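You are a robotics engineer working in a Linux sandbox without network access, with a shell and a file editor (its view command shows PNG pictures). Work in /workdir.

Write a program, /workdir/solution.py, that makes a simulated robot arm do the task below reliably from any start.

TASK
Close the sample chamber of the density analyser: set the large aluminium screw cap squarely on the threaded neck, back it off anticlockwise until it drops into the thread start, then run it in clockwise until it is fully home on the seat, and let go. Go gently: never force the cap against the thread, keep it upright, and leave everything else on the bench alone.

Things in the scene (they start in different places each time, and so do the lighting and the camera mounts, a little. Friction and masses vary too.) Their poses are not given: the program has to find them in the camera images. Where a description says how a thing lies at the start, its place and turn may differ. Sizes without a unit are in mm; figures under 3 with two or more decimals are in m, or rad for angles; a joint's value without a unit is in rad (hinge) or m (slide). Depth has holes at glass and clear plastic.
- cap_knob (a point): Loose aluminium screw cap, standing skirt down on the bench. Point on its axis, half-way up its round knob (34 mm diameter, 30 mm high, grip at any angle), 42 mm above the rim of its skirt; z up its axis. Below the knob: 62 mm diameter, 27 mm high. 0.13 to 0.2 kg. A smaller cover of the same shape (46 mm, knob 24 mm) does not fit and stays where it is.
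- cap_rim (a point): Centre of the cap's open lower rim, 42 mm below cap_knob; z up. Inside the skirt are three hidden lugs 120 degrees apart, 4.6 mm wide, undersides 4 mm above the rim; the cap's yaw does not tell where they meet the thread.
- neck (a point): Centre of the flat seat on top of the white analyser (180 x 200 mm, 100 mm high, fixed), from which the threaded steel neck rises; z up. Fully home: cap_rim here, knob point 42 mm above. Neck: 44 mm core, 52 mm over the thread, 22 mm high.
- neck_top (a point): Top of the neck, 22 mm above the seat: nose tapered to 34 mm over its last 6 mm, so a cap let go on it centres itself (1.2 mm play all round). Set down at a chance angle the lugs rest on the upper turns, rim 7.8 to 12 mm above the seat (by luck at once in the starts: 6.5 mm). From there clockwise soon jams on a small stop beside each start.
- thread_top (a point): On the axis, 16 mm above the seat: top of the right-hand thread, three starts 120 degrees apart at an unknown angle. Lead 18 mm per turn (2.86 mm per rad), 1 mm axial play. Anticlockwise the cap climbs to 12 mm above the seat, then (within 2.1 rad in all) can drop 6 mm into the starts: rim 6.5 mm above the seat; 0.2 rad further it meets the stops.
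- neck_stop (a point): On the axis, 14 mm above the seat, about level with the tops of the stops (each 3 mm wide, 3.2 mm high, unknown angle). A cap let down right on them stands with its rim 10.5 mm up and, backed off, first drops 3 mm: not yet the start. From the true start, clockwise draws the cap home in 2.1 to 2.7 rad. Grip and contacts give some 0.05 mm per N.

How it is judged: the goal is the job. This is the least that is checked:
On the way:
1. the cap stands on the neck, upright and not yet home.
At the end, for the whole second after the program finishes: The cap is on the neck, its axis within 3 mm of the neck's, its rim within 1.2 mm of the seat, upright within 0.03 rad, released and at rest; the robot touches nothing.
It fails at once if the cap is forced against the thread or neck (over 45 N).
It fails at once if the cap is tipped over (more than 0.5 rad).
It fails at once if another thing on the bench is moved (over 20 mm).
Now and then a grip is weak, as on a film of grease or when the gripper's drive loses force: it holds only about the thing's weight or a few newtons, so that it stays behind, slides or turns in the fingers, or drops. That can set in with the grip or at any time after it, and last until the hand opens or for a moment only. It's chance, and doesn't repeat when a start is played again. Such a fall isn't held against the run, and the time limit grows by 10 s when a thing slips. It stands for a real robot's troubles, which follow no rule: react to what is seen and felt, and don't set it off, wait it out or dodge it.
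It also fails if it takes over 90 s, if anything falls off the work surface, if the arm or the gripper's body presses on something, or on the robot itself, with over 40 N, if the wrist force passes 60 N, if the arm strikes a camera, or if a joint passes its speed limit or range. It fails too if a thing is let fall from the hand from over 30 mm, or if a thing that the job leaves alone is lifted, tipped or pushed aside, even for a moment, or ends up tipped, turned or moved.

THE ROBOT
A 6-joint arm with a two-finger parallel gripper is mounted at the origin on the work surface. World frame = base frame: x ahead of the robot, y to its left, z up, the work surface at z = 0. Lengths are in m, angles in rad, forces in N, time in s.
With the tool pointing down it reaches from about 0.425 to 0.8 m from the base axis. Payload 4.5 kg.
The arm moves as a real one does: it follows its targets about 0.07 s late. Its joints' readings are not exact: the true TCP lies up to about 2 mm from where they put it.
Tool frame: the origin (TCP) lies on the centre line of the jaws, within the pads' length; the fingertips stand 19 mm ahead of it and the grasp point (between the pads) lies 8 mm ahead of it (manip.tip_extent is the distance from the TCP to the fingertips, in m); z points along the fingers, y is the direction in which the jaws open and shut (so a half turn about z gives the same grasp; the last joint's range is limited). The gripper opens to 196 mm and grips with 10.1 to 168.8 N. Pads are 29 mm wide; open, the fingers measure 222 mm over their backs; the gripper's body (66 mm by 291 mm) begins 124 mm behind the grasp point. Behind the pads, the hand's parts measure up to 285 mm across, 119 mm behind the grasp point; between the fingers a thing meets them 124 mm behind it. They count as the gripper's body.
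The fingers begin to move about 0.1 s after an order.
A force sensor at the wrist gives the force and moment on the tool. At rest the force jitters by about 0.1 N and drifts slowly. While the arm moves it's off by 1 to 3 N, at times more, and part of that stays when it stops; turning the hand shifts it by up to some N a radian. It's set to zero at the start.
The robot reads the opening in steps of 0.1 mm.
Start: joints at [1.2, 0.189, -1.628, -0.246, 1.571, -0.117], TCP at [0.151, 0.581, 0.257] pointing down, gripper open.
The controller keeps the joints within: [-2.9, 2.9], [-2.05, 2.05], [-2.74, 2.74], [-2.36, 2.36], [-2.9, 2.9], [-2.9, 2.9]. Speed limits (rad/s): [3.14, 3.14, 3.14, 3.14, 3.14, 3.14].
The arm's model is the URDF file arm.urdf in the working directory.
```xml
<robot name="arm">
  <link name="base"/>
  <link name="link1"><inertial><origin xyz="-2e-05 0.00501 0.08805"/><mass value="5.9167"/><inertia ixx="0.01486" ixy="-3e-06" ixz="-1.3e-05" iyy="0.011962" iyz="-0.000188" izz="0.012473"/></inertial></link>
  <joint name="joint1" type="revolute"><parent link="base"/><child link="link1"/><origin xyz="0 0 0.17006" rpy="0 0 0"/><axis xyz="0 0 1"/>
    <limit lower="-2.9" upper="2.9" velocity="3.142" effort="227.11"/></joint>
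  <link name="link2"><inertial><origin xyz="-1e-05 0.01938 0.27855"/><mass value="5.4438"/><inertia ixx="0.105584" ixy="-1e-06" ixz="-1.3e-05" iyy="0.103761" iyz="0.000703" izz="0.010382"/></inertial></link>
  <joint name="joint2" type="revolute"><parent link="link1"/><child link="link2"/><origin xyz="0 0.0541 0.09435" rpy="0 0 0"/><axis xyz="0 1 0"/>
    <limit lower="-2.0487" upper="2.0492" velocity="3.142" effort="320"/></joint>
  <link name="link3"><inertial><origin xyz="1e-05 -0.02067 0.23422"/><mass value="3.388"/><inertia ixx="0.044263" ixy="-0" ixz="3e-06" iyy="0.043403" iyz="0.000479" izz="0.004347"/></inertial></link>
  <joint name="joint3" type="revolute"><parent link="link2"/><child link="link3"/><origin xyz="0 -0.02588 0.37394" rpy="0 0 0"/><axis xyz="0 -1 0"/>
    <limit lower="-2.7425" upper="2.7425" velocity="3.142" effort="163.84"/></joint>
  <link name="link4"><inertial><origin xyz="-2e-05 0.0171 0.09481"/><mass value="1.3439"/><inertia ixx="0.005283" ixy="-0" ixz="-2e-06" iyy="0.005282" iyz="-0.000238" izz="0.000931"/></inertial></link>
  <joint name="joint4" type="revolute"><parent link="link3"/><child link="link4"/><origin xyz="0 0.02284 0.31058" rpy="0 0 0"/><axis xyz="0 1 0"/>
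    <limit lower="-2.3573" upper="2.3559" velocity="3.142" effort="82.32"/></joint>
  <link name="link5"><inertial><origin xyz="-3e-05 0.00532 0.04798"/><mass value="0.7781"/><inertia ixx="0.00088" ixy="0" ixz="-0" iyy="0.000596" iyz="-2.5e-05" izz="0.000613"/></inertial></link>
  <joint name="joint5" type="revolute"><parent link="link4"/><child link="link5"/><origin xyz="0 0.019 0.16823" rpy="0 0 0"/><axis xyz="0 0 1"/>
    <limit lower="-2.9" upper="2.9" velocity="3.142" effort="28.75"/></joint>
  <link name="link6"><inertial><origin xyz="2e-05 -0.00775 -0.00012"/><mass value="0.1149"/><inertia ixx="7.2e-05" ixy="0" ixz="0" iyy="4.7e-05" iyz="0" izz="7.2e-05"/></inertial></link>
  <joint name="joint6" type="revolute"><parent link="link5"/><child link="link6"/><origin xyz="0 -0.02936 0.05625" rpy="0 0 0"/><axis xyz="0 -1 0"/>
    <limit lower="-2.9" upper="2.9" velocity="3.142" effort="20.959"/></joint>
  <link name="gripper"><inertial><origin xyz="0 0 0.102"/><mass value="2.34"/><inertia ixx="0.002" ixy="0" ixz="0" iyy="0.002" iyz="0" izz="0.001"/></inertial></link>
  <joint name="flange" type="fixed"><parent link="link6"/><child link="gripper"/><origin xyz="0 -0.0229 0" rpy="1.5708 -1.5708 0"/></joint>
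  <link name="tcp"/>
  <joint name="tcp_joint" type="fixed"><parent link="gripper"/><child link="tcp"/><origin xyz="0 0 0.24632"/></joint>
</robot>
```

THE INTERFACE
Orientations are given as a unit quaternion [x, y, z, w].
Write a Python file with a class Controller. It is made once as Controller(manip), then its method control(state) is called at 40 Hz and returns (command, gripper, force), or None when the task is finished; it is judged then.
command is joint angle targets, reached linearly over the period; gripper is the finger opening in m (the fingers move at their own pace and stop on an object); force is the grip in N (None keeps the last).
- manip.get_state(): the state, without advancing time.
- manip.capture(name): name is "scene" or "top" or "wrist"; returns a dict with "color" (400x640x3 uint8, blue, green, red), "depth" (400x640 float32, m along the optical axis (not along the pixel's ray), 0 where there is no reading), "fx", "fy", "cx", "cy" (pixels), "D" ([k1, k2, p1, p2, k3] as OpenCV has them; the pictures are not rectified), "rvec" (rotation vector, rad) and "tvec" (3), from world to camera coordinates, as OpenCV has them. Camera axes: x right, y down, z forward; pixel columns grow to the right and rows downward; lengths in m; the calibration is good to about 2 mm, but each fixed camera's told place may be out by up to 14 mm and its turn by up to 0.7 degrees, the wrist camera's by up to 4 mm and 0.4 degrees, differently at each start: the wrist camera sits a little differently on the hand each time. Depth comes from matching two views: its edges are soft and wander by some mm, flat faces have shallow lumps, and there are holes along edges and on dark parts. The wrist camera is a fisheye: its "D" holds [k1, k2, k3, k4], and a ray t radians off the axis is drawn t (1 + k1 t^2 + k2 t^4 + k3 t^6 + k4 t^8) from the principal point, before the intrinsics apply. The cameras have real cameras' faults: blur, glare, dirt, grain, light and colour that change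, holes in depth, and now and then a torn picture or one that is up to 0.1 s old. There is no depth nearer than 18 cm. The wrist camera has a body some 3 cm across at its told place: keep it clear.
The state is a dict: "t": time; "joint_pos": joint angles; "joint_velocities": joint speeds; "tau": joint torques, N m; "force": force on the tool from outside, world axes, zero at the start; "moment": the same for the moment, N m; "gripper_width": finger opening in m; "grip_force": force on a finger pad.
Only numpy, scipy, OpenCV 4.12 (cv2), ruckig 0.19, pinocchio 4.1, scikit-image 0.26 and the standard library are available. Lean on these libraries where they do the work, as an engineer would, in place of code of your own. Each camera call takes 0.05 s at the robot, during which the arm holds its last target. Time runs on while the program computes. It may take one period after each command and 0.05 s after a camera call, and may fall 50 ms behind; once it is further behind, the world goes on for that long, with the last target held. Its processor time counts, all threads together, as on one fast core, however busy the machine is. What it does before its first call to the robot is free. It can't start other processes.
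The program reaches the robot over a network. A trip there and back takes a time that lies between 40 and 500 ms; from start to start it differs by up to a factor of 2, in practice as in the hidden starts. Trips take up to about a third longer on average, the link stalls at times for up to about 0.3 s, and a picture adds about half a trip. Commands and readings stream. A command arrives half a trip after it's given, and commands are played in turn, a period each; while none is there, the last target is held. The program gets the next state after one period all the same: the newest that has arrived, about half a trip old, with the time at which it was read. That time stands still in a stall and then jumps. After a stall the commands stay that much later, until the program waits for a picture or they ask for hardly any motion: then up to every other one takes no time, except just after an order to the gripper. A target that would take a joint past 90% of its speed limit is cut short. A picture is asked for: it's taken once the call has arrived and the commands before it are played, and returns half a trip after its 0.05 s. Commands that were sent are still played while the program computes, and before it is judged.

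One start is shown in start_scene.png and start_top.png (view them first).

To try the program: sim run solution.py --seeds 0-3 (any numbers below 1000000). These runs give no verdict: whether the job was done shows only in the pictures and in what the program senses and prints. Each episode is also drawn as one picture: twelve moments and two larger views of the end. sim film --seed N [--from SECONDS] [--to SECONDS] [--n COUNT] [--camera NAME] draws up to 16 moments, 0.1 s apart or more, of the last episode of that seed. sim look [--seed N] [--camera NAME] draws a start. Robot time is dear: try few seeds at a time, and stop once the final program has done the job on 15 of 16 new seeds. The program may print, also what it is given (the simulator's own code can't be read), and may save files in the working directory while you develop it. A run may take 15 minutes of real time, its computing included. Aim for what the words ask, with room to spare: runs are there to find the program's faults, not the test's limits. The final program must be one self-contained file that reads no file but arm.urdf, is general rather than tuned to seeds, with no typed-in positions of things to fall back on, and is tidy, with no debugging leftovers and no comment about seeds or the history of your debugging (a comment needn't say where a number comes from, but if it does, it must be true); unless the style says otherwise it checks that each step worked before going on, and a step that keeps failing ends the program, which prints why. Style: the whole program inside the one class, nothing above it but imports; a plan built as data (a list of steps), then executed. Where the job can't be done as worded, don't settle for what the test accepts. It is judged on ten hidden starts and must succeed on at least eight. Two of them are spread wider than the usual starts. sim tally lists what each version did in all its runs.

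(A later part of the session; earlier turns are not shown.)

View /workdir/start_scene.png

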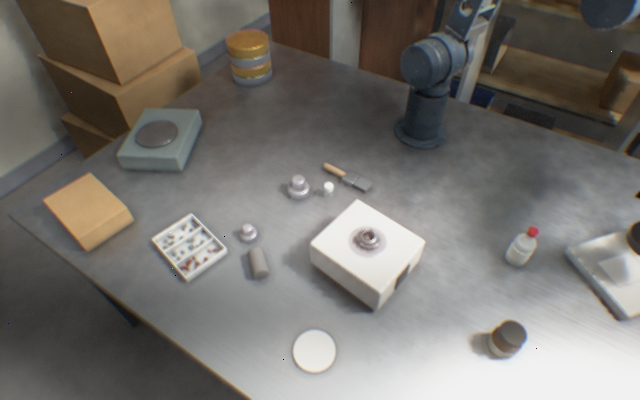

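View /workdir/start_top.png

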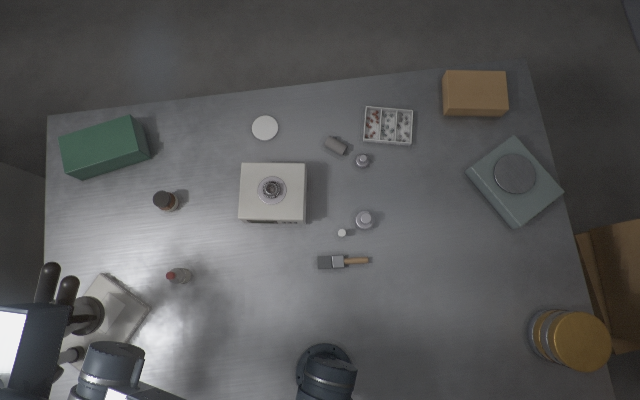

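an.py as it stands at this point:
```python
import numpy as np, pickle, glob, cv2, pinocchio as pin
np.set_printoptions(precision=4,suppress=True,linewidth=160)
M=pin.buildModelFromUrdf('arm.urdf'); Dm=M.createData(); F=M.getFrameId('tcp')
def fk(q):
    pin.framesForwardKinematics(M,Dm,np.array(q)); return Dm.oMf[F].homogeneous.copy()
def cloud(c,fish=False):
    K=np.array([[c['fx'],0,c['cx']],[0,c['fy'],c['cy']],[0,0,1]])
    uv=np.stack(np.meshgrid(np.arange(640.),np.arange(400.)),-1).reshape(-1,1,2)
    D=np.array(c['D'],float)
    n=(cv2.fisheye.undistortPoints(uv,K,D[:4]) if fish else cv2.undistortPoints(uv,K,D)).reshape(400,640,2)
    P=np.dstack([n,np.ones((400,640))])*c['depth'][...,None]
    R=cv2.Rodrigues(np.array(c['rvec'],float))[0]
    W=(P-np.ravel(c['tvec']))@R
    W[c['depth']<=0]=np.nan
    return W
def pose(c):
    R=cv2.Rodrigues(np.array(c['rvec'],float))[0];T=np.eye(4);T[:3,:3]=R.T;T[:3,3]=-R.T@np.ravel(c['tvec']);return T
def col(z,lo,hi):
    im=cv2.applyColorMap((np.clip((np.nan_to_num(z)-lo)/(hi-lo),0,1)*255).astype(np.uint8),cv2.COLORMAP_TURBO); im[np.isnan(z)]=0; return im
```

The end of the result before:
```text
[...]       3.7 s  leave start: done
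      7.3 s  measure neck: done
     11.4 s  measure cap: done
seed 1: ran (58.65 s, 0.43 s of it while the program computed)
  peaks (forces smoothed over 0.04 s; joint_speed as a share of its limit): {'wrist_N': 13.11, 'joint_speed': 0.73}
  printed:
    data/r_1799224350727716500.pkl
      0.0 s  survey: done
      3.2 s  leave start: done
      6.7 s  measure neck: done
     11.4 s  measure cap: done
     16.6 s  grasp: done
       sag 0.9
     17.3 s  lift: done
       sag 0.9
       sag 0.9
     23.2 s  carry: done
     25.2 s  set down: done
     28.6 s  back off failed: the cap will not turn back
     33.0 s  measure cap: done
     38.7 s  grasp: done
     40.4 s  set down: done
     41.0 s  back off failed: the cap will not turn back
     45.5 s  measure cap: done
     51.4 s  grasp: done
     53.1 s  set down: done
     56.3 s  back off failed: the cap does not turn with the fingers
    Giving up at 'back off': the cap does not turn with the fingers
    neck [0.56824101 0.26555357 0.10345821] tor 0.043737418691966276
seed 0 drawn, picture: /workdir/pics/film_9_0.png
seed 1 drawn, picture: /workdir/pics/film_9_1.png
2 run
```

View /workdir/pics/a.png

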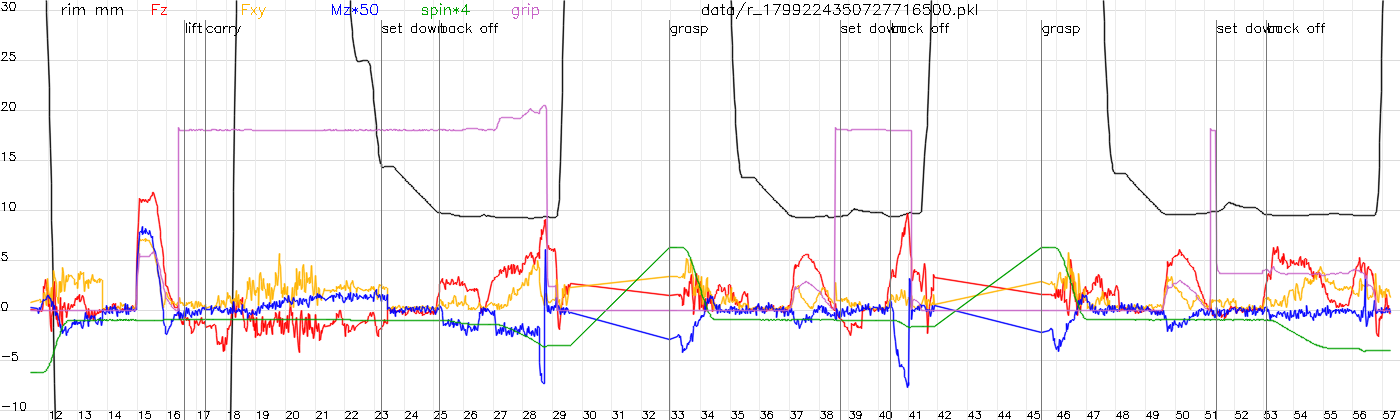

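```bash
cd /workdir; cat > dump.py <<'E'
from an import *
import sys
log,_=pickle.load(open(sys.argv[1],'rb'));a,b,k=float(sys.argv[2]),float(sys.argv[3]),int(sys.argv[4])
for l in [l for l in log if a<=l[0]['t']<=b][::k]:
    s=l[0];print('%.2f %-8s rim %.2f cmd %.2f dxy %5.2f %5.2f spin %.3f %.3f'%(s['t'],l[1],(l[3][2]-l[4])*1e3,(l[2][2]-l[4])*1e3,*((l[3]-l[2])[:2]*1e3),l[3][3],l[2][3]),(s['force']-l[5]).round(1),s['moment'][:2].round(2),'%.3f w %.1f g %.1f'%(s['moment'][2]-l[6],s['gripper_width']*1e3,s['grip_force']))
E
python3 dump.py data/r_1799224350727716500.pkl 13.5 17.3 3; python3 dump.py data/r_1799224350727716500.pkl 24.5 29 3; sim film --seed 1 --from 13 --to 29 --n 8 --camera wrist; sim film --seed 0 --from 11 --to 20 --n 4 --camera wrist
```

```text
13.50 grasp    rim -94.11 cmd -96.23 dxy -0.17  0.12 spin -0.250 -0.250 [-3.2  1.4 -0.3] [ 0.   -0.03] -0.013 w 44.0 g 0.0
13.57 grasp    rim -95.67 cmd -96.28 dxy -0.14  0.09 spin -0.250 -0.250 [-2.7  1.  -0.1] [ 0.01 -0.01] -0.010 w 44.0 g 0.0
13.65 grasp    rim -96.29 cmd -96.28 dxy -0.07  0.02 spin -0.250 -0.250 [-2.5  1.2 -0.4] [-0.01 -0.01] -0.028 w 44.0 g 0.0
13.72 grasp    rim -96.26 cmd -96.28 dxy -0.01 -0.05 spin -0.250 -0.250 [-3.   1.  -0.1] [-0.   -0.03] -0.017 w 44.0 g 0.0
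13.80 grasp    rim -96.25 cmd -96.28 dxy  0.00 -0.06 spin -0.250 -0.250 [-2.8  1.3 -0. ] [ 0.01 -0.01] -0.032 w 44.0 g 0.0
13.88 grasp    rim -96.25 cmd -96.43 dxy  0.03 -0.03 spin -0.250 -0.250 [ 0.  -0.1  0.1] [ 0.01 -0.02] -0.004 w 44.0 g 0.0
13.95 grasp    rim -96.25 cmd -96.66 dxy  0.04 -0.02 spin -0.250 -0.250 [-0.3  0.1 -0.1] [ 0.02 -0.01] -0.001 w 44.0 g 0.0
14.03 grasp    rim -96.32 cmd -96.88 dxy  0.09 -0.07 spin -0.250 -0.250 [ 0.1 -0.2 -0. ] [ 0.   -0.02] -0.005 w 44.0 g 0.0
14.09 grasp    rim -96.54 cmd -97.11 dxy  0.07 -0.05 spin -0.250 -0.250 [-0.1  0.1  0.4] [ 0.   -0.02] 0.008 w 44.0 g 0.0
14.18 grasp    rim -96.84 cmd -97.33 dxy  0.05 -0.02 spin -0.250 -0.250 [0.1 0.2 0.5] [ 0.   -0.02] 0.006 w 44.0 g 0.0
14.25 grasp    rim -97.09 cmd -97.56 dxy  0.03 -0.01 spin -0.250 -0.250 [-0.   0.   0.6] [-0.   -0.01] -0.002 w 44.0 g 0.0
14.32 grasp    rim -97.33 cmd -97.78 dxy  0.02 -0.00 spin -0.250 -0.250 [-0.2  0.2  0.3] [ 0.01 -0.02] -0.013 w 44.0 g 0.0
14.39 grasp    rim -97.55 cmd -98.01 dxy  0.02  0.00 spin -0.250 -0.250 [-0.2 -0.   0.2] [ 0.   -0.01] -0.004 w 44.0 g 0.0
14.47 grasp    rim -97.81 cmd -98.23 dxy  0.01  0.01 spin -0.250 -0.250 [-0.4  0.3 -0.1] [ 0.   -0.01] -0.000 w 44.0 g 0.0
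14.55 grasp    rim -98.04 cmd -98.46 dxy  0.01  0.01 spin -0.250 -0.250 [-0.4  0.2  0. ] [ 0.   -0.01] -0.001 w 44.0 g 0.0
14.62 grasp    rim -98.24 cmd -98.68 dxy  0.01  0.01 spin -0.250 -0.250 [-0.2  0.3  0. ] [-0.   -0.01] 0.002 w 44.0 g 0.0
14.70 grasp    rim -98.49 cmd -98.91 dxy  0.01  0.01 spin -0.250 -0.250 [0.1 0.2 0.1] [ 0.01 -0.01] -0.008 w 44.0 g 0.0
14.78 grasp    rim -98.72 cmd -99.13 dxy  0.01  0.02 spin -0.250 -0.250 [ 0.   0.1 -0.1] [ 0.01 -0.02] -0.003 w 44.0 g 0.0
14.85 grasp    rim -98.94 cmd -99.36 dxy  0.01  0.01 spin -0.250 -0.250 [-0.3  0.2  0.5] [ 0.01 -0.02] -0.002 w 44.0 g 0.0
14.93 grasp    rim -99.17 cmd -99.58 dxy  0.01  0.01 spin -0.250 -0.250 [-0.3 -0.   0.2] [-0.   -0.02] 0.001 w 44.0 g 0.0
14.99 grasp    rim -99.34 cmd -99.34 dxy  0.03 -0.00 spin -0.250 -0.250 [-1.3  1.4  3.3] [0.43 0.26] 0.048 w 44.0 g 1.5
15.07 grasp    rim -99.42 cmd -99.34 dxy  0.09 -0.04 spin -0.250 -0.250 [-4.3  5.7 11.1] [1.84 1.05] 0.150 w 44.0 g 5.6
15.15 grasp    rim -99.41 cmd -99.34 dxy  0.09 -0.04 spin -0.250 -0.250 [-4.5  5.2 10.8] [1.8  1.06] 0.155 w 44.0 g 5.4
15.22 grasp    rim -99.41 cmd -99.34 dxy  0.09 -0.04 spin -0.250 -0.250 [-4.5  5.4 11. ] [1.8  1.05] 0.155 w 44.0 g 5.4
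15.29 grasp    rim -99.41 cmd -99.27 dxy  0.09 -0.04 spin -0.250 -0.250 [-4.4  5.2 11. ] [1.79 1.06] 0.162 w 44.0 g 5.4
15.37 grasp    rim -99.41 cmd -99.20 dxy  0.09 -0.04 spin -0.250 -0.250 [-4.5  5.2 11.1] [1.8  1.05] 0.151 w 44.0 g 5.4
15.45 grasp    rim -99.42 cmd -99.14 dxy  0.09 -0.04 spin -0.250 -0.250 [-4.4  5.  11.3] [1.74 1.03] 0.151 w 44.0 g 5.5
15.53 grasp    rim -99.42 cmd -99.07 dxy  0.08 -0.03 spin -0.250 -0.250 [-4.   4.7 11.7] [1.63 0.9 ] 0.141 w 44.0 g 5.8
15.53 grasp    rim -99.42 cmd -99.05 dxy  0.08 -0.03 spin -0.250 -0.250 [-4.   4.7 11.7] [1.61 0.89] 0.126 w 44.0 g 5.8
15.68 grasp    rim -99.41 cmd -98.98 dxy  0.06 -0.01 spin -0.250 -0.250 [-3.   3.2 10.3] [1.2 0.6] 0.092 w 44.0 g 5.0
15.75 grasp    rim -99.39 cmd -98.91 dxy  0.04 -0.00 spin -0.250 -0.250 [-2.3  2.3  8.6] [0.85 0.37] 0.062 w 44.0 g 4.3
15.82 grasp    rim -99.38 cmd -98.84 dxy  0.02  0.01 spin -0.250 -0.250 [-1.   1.   6.5] [0.41 0.07] 0.026 w 44.0 g 3.3
15.90 grasp    rim -99.35 cmd -98.78 dxy  0.00  0.03 spin -0.250 -0.250 [ 0.1 -0.4  4.5] [ 0.   -0.21] -0.023 w 44.0 g 2.2
15.97 grasp    rim -99.33 cmd -98.73 dxy -0.01  0.05 spin -0.250 -0.250 [ 0.9 -1.4  2.6] [-0.32 -0.45] -0.047 w 44.0 g 1.2
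16.05 grasp    rim -99.32 cmd -98.72 dxy -0.14  0.17 spin -0.250 -0.250 [ 0.2 -1.1  1.8] [-0.23 -0.3 ] -0.038 w 44.0 g 0.9
16.12 grasp    rim -99.31 cmd -98.71 dxy -0.25  0.29 spin -0.250 -0.250 [-0.1 -0.9  1.3] [-0.15 -0.19] -0.032 w 44.0 g 0.5
16.20 grasp    rim -100.27 cmd -99.69 dxy -0.32  0.37 spin -0.250 -0.250 [-0.6 -0.5  0.7] [-0.06 -0.1 ] -0.023 w 44.0 g 0.2
16.27 grasp    rim -100.24 cmd -99.69 dxy -0.36  0.41 spin -0.250 -0.250 [-0.5 -0.2  0.3] [-0.   -0.02] -0.011 w 44.0 g 0.0
16.35 grasp    rim -100.16 cmd -99.69 dxy -0.33  0.38 spin -0.250 -0.250 [-0.7 -0.4  0.2] [-0.   -0.01] -0.004 w 40.4 g 0.0
16.42 grasp    rim -100.05 cmd -99.69 dxy -0.31  0.24 spin -0.250 -0.250 [-0.9 -0.8 -0.7] [-0.01 -0.02] -0.020 w 33.7 g 18.0
16.50 grasp    rim -100.03 cmd -99.69 dxy -0.31  0.26 spin -0.250 -0.250 [-0.5 -0.5 -1.1] [-0.02 -0.04] -0.007 w 33.7 g 18.0
16.57 grasp    rim -100.02 cmd -99.69 dxy -0.31  0.25 spin -0.250 -0.250 [-0.3 -0.4 -1.4] [-0.   -0.02] -0.009 w 33.7 g 18.0
16.65 lift     rim -99.94 cmd -99.55 dxy -0.25  0.19 spin -0.250 -0.250 [-0.5 -0.  -0.8] [ 0.09 -0.02] 0.005 w 33.7 g 18.0
16.73 lift     rim -99.89 cmd -98.57 dxy -0.22  0.15 spin -0.250 -0.250 [-0.7 -0.  -1. ] [ 0.04 -0.03] 0.002 w 33.7 g 18.0
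16.79 lift     rim -99.72 cmd -96.33 dxy -0.22  0.16 spin -0.250 -0.250 [-0.7 -0.3 -1.7] [-0.   -0.01] -0.012 w 33.7 g 18.0
16.88 lift     rim -98.64 cmd -93.34 dxy -0.25  0.19 spin -0.250 -0.250 [-0.6  0.  -2.3] [ 0.   -0.01] -0.004 w 33.7 g 18.0
16.94 lift     rim -96.68 cmd -90.44 dxy -0.23  0.16 spin -0.250 -0.250 [-0.  -0.2 -1.1] [ 0.02 -0.01] -0.010 w 33.7 g 18.0
17.02 lift     rim -93.67 cmd -88.47 dxy -0.13  0.05 spin -0.250 -0.250 [ 0.  -0.2 -1.3] [ 0.01 -0.02] -0.011 w 33.7 g 18.0
17.10 lift     rim -90.33 cmd -87.75 dxy  0.00 -0.09 spin -0.250 -0.250 [-0.3  0.3 -1.4] [ 0.01 -0.02] 0.000 w 33.7 g 18.0
17.17 lift     rim -88.47 cmd -87.69 dxy  0.08 -0.17 spin -0.250 -0.250 [ 0.   0.4 -0.8] [ 0.   -0.03] -0.002 w 33.7 g 18.0
17.25 lift     rim -87.58 cmd -87.69 dxy  0.07 -0.16 spin -0.250 -0.250 [-0.2  0.3 -1.4] [ 0.01 -0.02] 0.006 w 33.7 g 18.0
24.51 set down rim 11.61 cmd 11.19 dxy -0.00  0.00 spin -0.250 -0.250 [ 0.1  0.1 -0.4] [ 0.01 -0.  ] 0.008 w 33.7 g 18.0
24.58 set down rim 11.38 cmd 10.97 dxy -0.00  0.00 spin -0.250 -0.250 [-0.1  0.2 -0.4] [ 0.01 -0.  ] -0.003 w 33.7 g 18.0
24.66 set down rim 11.15 cmd 10.74 dxy -0.00  0.00 spin -0.250 -0.250 [-0.1  0.1 -0.5] [ 0.01 -0.01] 0.005 w 33.7 g 18.0
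24.73 set down rim 10.93 cmd 10.52 dxy -0.00  0.00 spin -0.250 -0.250 [ 0.1  0.4 -0.2] [ 0.01 -0.01] -0.001 w 33.7 g 18.0
24.80 set down rim 10.73 cmd 10.29 dxy -0.00  0.00 spin -0.250 -0.250 [-0.2  0.3 -0.3] [ 0.01 -0.02] 0.003 w 33.7 g 18.0
24.88 set down rim 10.51 cmd 10.07 dxy  0.01 -0.03 spin -0.250 -0.250 [-0.2 -0.1 -0.1] [ 0.01 -0.02] -0.004 w 33.7 g 18.0
24.96 set down rim 10.26 cmd 9.84 dxy  0.02 -0.06 spin -0.250 -0.250 [ 0.2  0.1 -0.2] [ 0.01 -0.  ] 0.006 w 33.7 g 18.0
25.03 set down rim 10.03 cmd 9.62 dxy  0.03 -0.06 spin -0.250 -0.250 [ 0.1 -0.  -0.2] [ 0.   -0.01] -0.002 w 33.7 g 18.0
25.11 set down rim 9.81 cmd 9.39 dxy  0.03 -0.06 spin -0.250 -0.250 [ 0.1 -0.   0.3] [-0.    0.01] -0.005 w 33.7 g 18.0
25.18 set down rim 9.75 cmd 9.17 dxy  0.13 -0.02 spin -0.250 -0.250 [-0.7 -0.   1.9] [-0.01  0.24] 0.002 w 33.7 g 18.0
25.25 back off rim 9.70 cmd 9.74 dxy  0.22  0.01 spin -0.250 -0.261 [-0.8 -0.2  3. ] [-0.07  0.27] 0.002 w 33.7 g 18.0
25.33 back off rim 9.67 cmd 9.74 dxy  0.27  0.02 spin -0.252 -0.273 [-0.4 -0.2  2.7] [-0.07  0.12] -0.031 w 33.7 g 18.0
25.40 back off rim 9.67 cmd 9.67 dxy  0.27  0.03 spin -0.262 -0.273 [-0.3  0.2  2.5] [0.07 0.01] -0.030 w 33.7 g 18.0
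25.48 back off rim 9.64 cmd 9.68 dxy  0.21  0.00 spin -0.271 -0.284 [ 0.3 -0.1  2.7] [ 0.02 -0.11] -0.019 w 33.7 g 18.0
25.56 back off rim 9.60 cmd 9.67 dxy  0.17 -0.02 spin -0.276 -0.293 [ 0.6 -0.2  2.6] [-0.   -0.14] -0.029 w 33.7 g 18.0
25.63 back off rim 9.54 cmd 9.69 dxy  0.09 -0.05 spin -0.285 -0.307 [ 0.6 -0.7  3. ] [-0.08 -0.19] -0.029 w 33.7 g 18.0
25.70 back off rim 9.49 cmd 9.68 dxy  0.03 -0.07 spin -0.294 -0.316 [ 1.4 -0.6  2.6] [-0.08 -0.18] -0.027 w 33.7 g 18.0
25.78 back off rim 9.43 cmd 9.68 dxy -0.04 -0.09 spin -0.308 -0.326 [ 0.5 -0.1  2.6] [-0.06 -0.17] -0.026 w 33.7 g 18.0
25.86 back off rim 9.40 cmd 9.69 dxy -0.08 -0.10 spin -0.318 -0.339 [0.6 0.1 2.8] [-0.04 -0.13] -0.023 w 33.7 g 18.0
25.93 back off rim 9.38 cmd 9.65 dxy -0.11 -0.11 spin -0.327 -0.343 [0.8 0.3 2.8] [-0.04 -0.09] -0.040 w 33.7 g 18.0
26.01 back off rim 9.36 cmd 9.62 dxy -0.13 -0.12 spin -0.338 -0.350 [ 0.5 -0.1  2.6] [ 0.   -0.06] -0.036 w 33.7 g 18.0
26.08 back off rim 9.35 cmd 9.58 dxy -0.14 -0.12 spin -0.344 -0.353 [ 0.8 -0.3  2.3] [ 0.01 -0.01] -0.045 w 33.7 g 18.1
26.16 back off rim 9.35 cmd 9.51 dxy -0.14 -0.11 spin -0.351 -0.353 [-0.1 -0.5  1.9] [ 0.03 -0.  ] -0.025 w 33.7 g 18.1
26.23 back off rim 9.35 cmd 9.44 dxy -0.14 -0.12 spin -0.353 -0.353 [-0.   0.   2.1] [ 0.03 -0.01] -0.035 w 33.7 g 18.1
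26.30 back off rim 9.35 cmd 9.38 dxy -0.14 -0.11 spin -0.353 -0.353 [ 0.  -0.   2.1] [ 0.04 -0.02] -0.039 w 33.7 g 18.1
26.38 back off rim 9.35 cmd 9.31 dxy -0.14 -0.12 spin -0.353 -0.353 [-0.1  0.   2.2] [ 0.03 -0.01] -0.042 w 33.7 g 18.1
26.46 back off rim 9.36 cmd 9.24 dxy -0.14 -0.11 spin -0.353 -0.353 [ 0.1 -0.1  2.1] [ 0.03 -0.01] -0.039 w 33.7 g 18.1
26.53 back off rim 9.38 cmd 9.12 dxy -0.10 -0.11 spin -0.353 -0.353 [-0.5 -0.6  1. ] [-0.07  0.08] -0.014 w 33.7 g 18.0
26.61 back off rim 9.42 cmd 8.90 dxy -0.04 -0.08 spin -0.353 -0.353 [-0.3 -0.1 -0.3] [-0.02  0.05] 0.004 w 33.7 g 18.0
26.68 back off rim 9.53 cmd 8.93 dxy  0.11 -0.03 spin -0.353 -0.353 [-0.2 -0.3  0.1] [-0.    0.01] 0.004 w 33.7 g 18.0
26.75 back off rim 9.41 cmd 8.81 dxy  0.20 -0.00 spin -0.353 -0.353 [-0.1 -0.2  0.1] [ 0.02 -0.04] 0.003 w 33.7 g 18.0
26.80 back off rim 9.40 cmd 8.80 dxy  0.23  0.01 spin -0.353 -0.353 [-0.4 -0.2  0.8] [0.06 0.07] 0.002 w 33.7 g 18.0
26.80 back off rim 9.40 cmd 8.80 dxy  0.23  0.01 spin -0.353 -0.353 [-0.4 -0.2  0.8] [0.06 0.07] 0.002 w 33.7 g 18.0
26.98 back off rim 9.33 cmd 8.81 dxy  0.31  0.06 spin -0.353 -0.361 [-0.7  0.1  2.9] [0.07 0.19] -0.003 w 33.7 g 18.0
27.06 back off rim 9.30 cmd 8.82 dxy  0.31  0.07 spin -0.353 -0.375 [-0.5  0.3  3.2] [0.08 0.15] -0.005 w 33.7 g 18.0
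27.13 back off rim 9.27 cmd 8.85 dxy  0.31  0.09 spin -0.358 -0.392 [ 0.  -0.1  3.3] [0.16 0.05] -0.045 w 33.7 g 18.4
27.21 back off rim 9.24 cmd 8.88 dxy  0.29  0.09 spin -0.371 -0.411 [0.  0.  3.6] [0.13 0.08] -0.042 w 33.7 g 18.9
27.28 back off rim 9.22 cmd 8.93 dxy  0.28  0.08 spin -0.387 -0.435 [-0.5 -0.   3.7] [0.09 0.02] -0.044 w 33.7 g 19.2
27.36 back off rim 9.22 cmd 8.97 dxy  0.29  0.08 spin -0.406 -0.458 [-0.2 -0.2  3.8] [ 0.01 -0.01] -0.043 w 33.7 g 19.2
27.43 back off rim 9.22 cmd 9.03 dxy  0.29  0.08 spin -0.426 -0.485 [ 0.5 -0.   4.2] [-0.04 -0.07] -0.037 w 33.7 g 19.2
27.51 back off rim 9.22 cmd 9.08 dxy  0.29  0.07 spin -0.452 -0.507 [ 0.7 -0.9  4.5] [-0.12 -0.13] -0.045 w 33.7 g 19.2
27.57 back off rim 9.22 cmd 9.14 dxy  0.29  0.07 spin -0.474 -0.534 [ 0.9 -0.3  4.1] [-0.16 -0.19] -0.036 w 33.7 g 19.2
27.66 back off rim 9.23 cmd 9.19 dxy  0.30  0.06 spin -0.500 -0.558 [ 1.1 -1.4  3.6] [-0.23 -0.25] -0.054 w 33.7 g 19.2
27.73 back off rim 9.23 cmd 9.25 dxy  0.30  0.06 spin -0.526 -0.585 [ 1.1 -1.1  3.6] [-0.28 -0.33] -0.044 w 33.7 g 19.2
27.81 back off rim 9.23 cmd 9.31 dxy  0.30  0.06 spin -0.552 -0.612 [ 0.7 -1.4  4.5] [-0.33 -0.39] -0.043 w 33.7 g 19.2
27.88 back off rim 9.23 cmd 9.37 dxy  0.31  0.04 spin -0.578 -0.637 [ 1.8 -1.3  3.8] [-0.35 -0.4 ] -0.039 w 33.7 g 19.2
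27.95 back off rim 9.23 cmd 9.41 dxy  0.31  0.03 spin -0.601 -0.660 [ 1.8 -1.6  3.8] [-0.36 -0.45] -0.038 w 33.7 g 19.2
28.02 back off rim 9.21 cmd 9.48 dxy  0.30 -0.01 spin -0.628 -0.690 [ 2.3 -0.8  4.7] [-0.37 -0.5 ] -0.042 w 33.7 g 19.5
28.11 back off rim 9.21 cmd 9.57 dxy  0.29 -0.04 spin -0.653 -0.722 [ 3.  -0.9  5.2] [-0.39 -0.55] -0.049 w 33.7 g 19.7
28.18 back off rim 9.20 cmd 9.66 dxy  0.29 -0.07 spin -0.681 -0.756 [ 2.2 -1.1  5.3] [-0.41 -0.6 ] -0.046 w 33.7 g 19.9
28.25 back off rim 9.19 cmd 9.75 dxy  0.28 -0.11 spin -0.709 -0.790 [ 3.  -1.9  5.8] [-0.43 -0.67] -0.047 w 33.7 g 20.1
28.32 back off rim 9.20 cmd 9.80 dxy  0.28 -0.15 spin -0.742 -0.824 [ 3.6 -2.2  5.4] [-0.46 -0.74] -0.041 w 33.7 g 19.9
28.41 back off rim 9.20 cmd 9.80 dxy  0.28 -0.18 spin -0.780 -0.845 [ 3.5 -2.2  4.6] [-0.46 -0.83] -0.053 w 33.7 g 19.8
28.48 back off rim 9.21 cmd 9.81 dxy  0.26 -0.19 spin -0.813 -0.879 [ 3.9 -1.4  5.4] [-0.41 -0.83] -0.051 w 33.7 g 19.7
28.56 back off rim 9.21 cmd 9.81 dxy  0.26 -0.19 spin -0.847 -0.913 [ 3.7 -1.9  5.2] [-0.38 -0.81] -0.038 w 33.7 g 19.7
28.63 back off rim 9.23 cmd 9.83 dxy  0.25 -0.16 spin -0.880 -0.946 [ 1.  -0.8  7. ] [-0.09 -0.16] -0.128 w 33.7 g 20.2
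28.71 back off rim 9.30 cmd 9.24 dxy  0.05  0.02 spin -0.914 -0.887 [ 0.8 -0.5  8.1] [-0.11 -0.08] -0.147 w 33.7 g 20.4
28.77 back off rim 9.33 cmd 9.24 dxy  0.06  0.05 spin -0.921 -0.887 [1.7 0.3 9. ] [ 0.04 -0.03] 0.122 w 33.7 g 20.4
28.86 back off rim 9.30 cmd 9.24 dxy  0.01  0.13 spin -0.892 -0.887 [0.6 0.6 6.5] [0.07 0.08] -0.003 w 37.2 g 2.4
28.93 back off rim 9.30 cmd 9.26 dxy  0.01  0.14 spin -0.890 -0.887 [0.4 0.6 6.2] [0.06 0.09] -0.006 w 42.3 g 2.4
picture: /workdir/pics/part_1_1.png
picture: /workdir/pics/part_2_0.png
```

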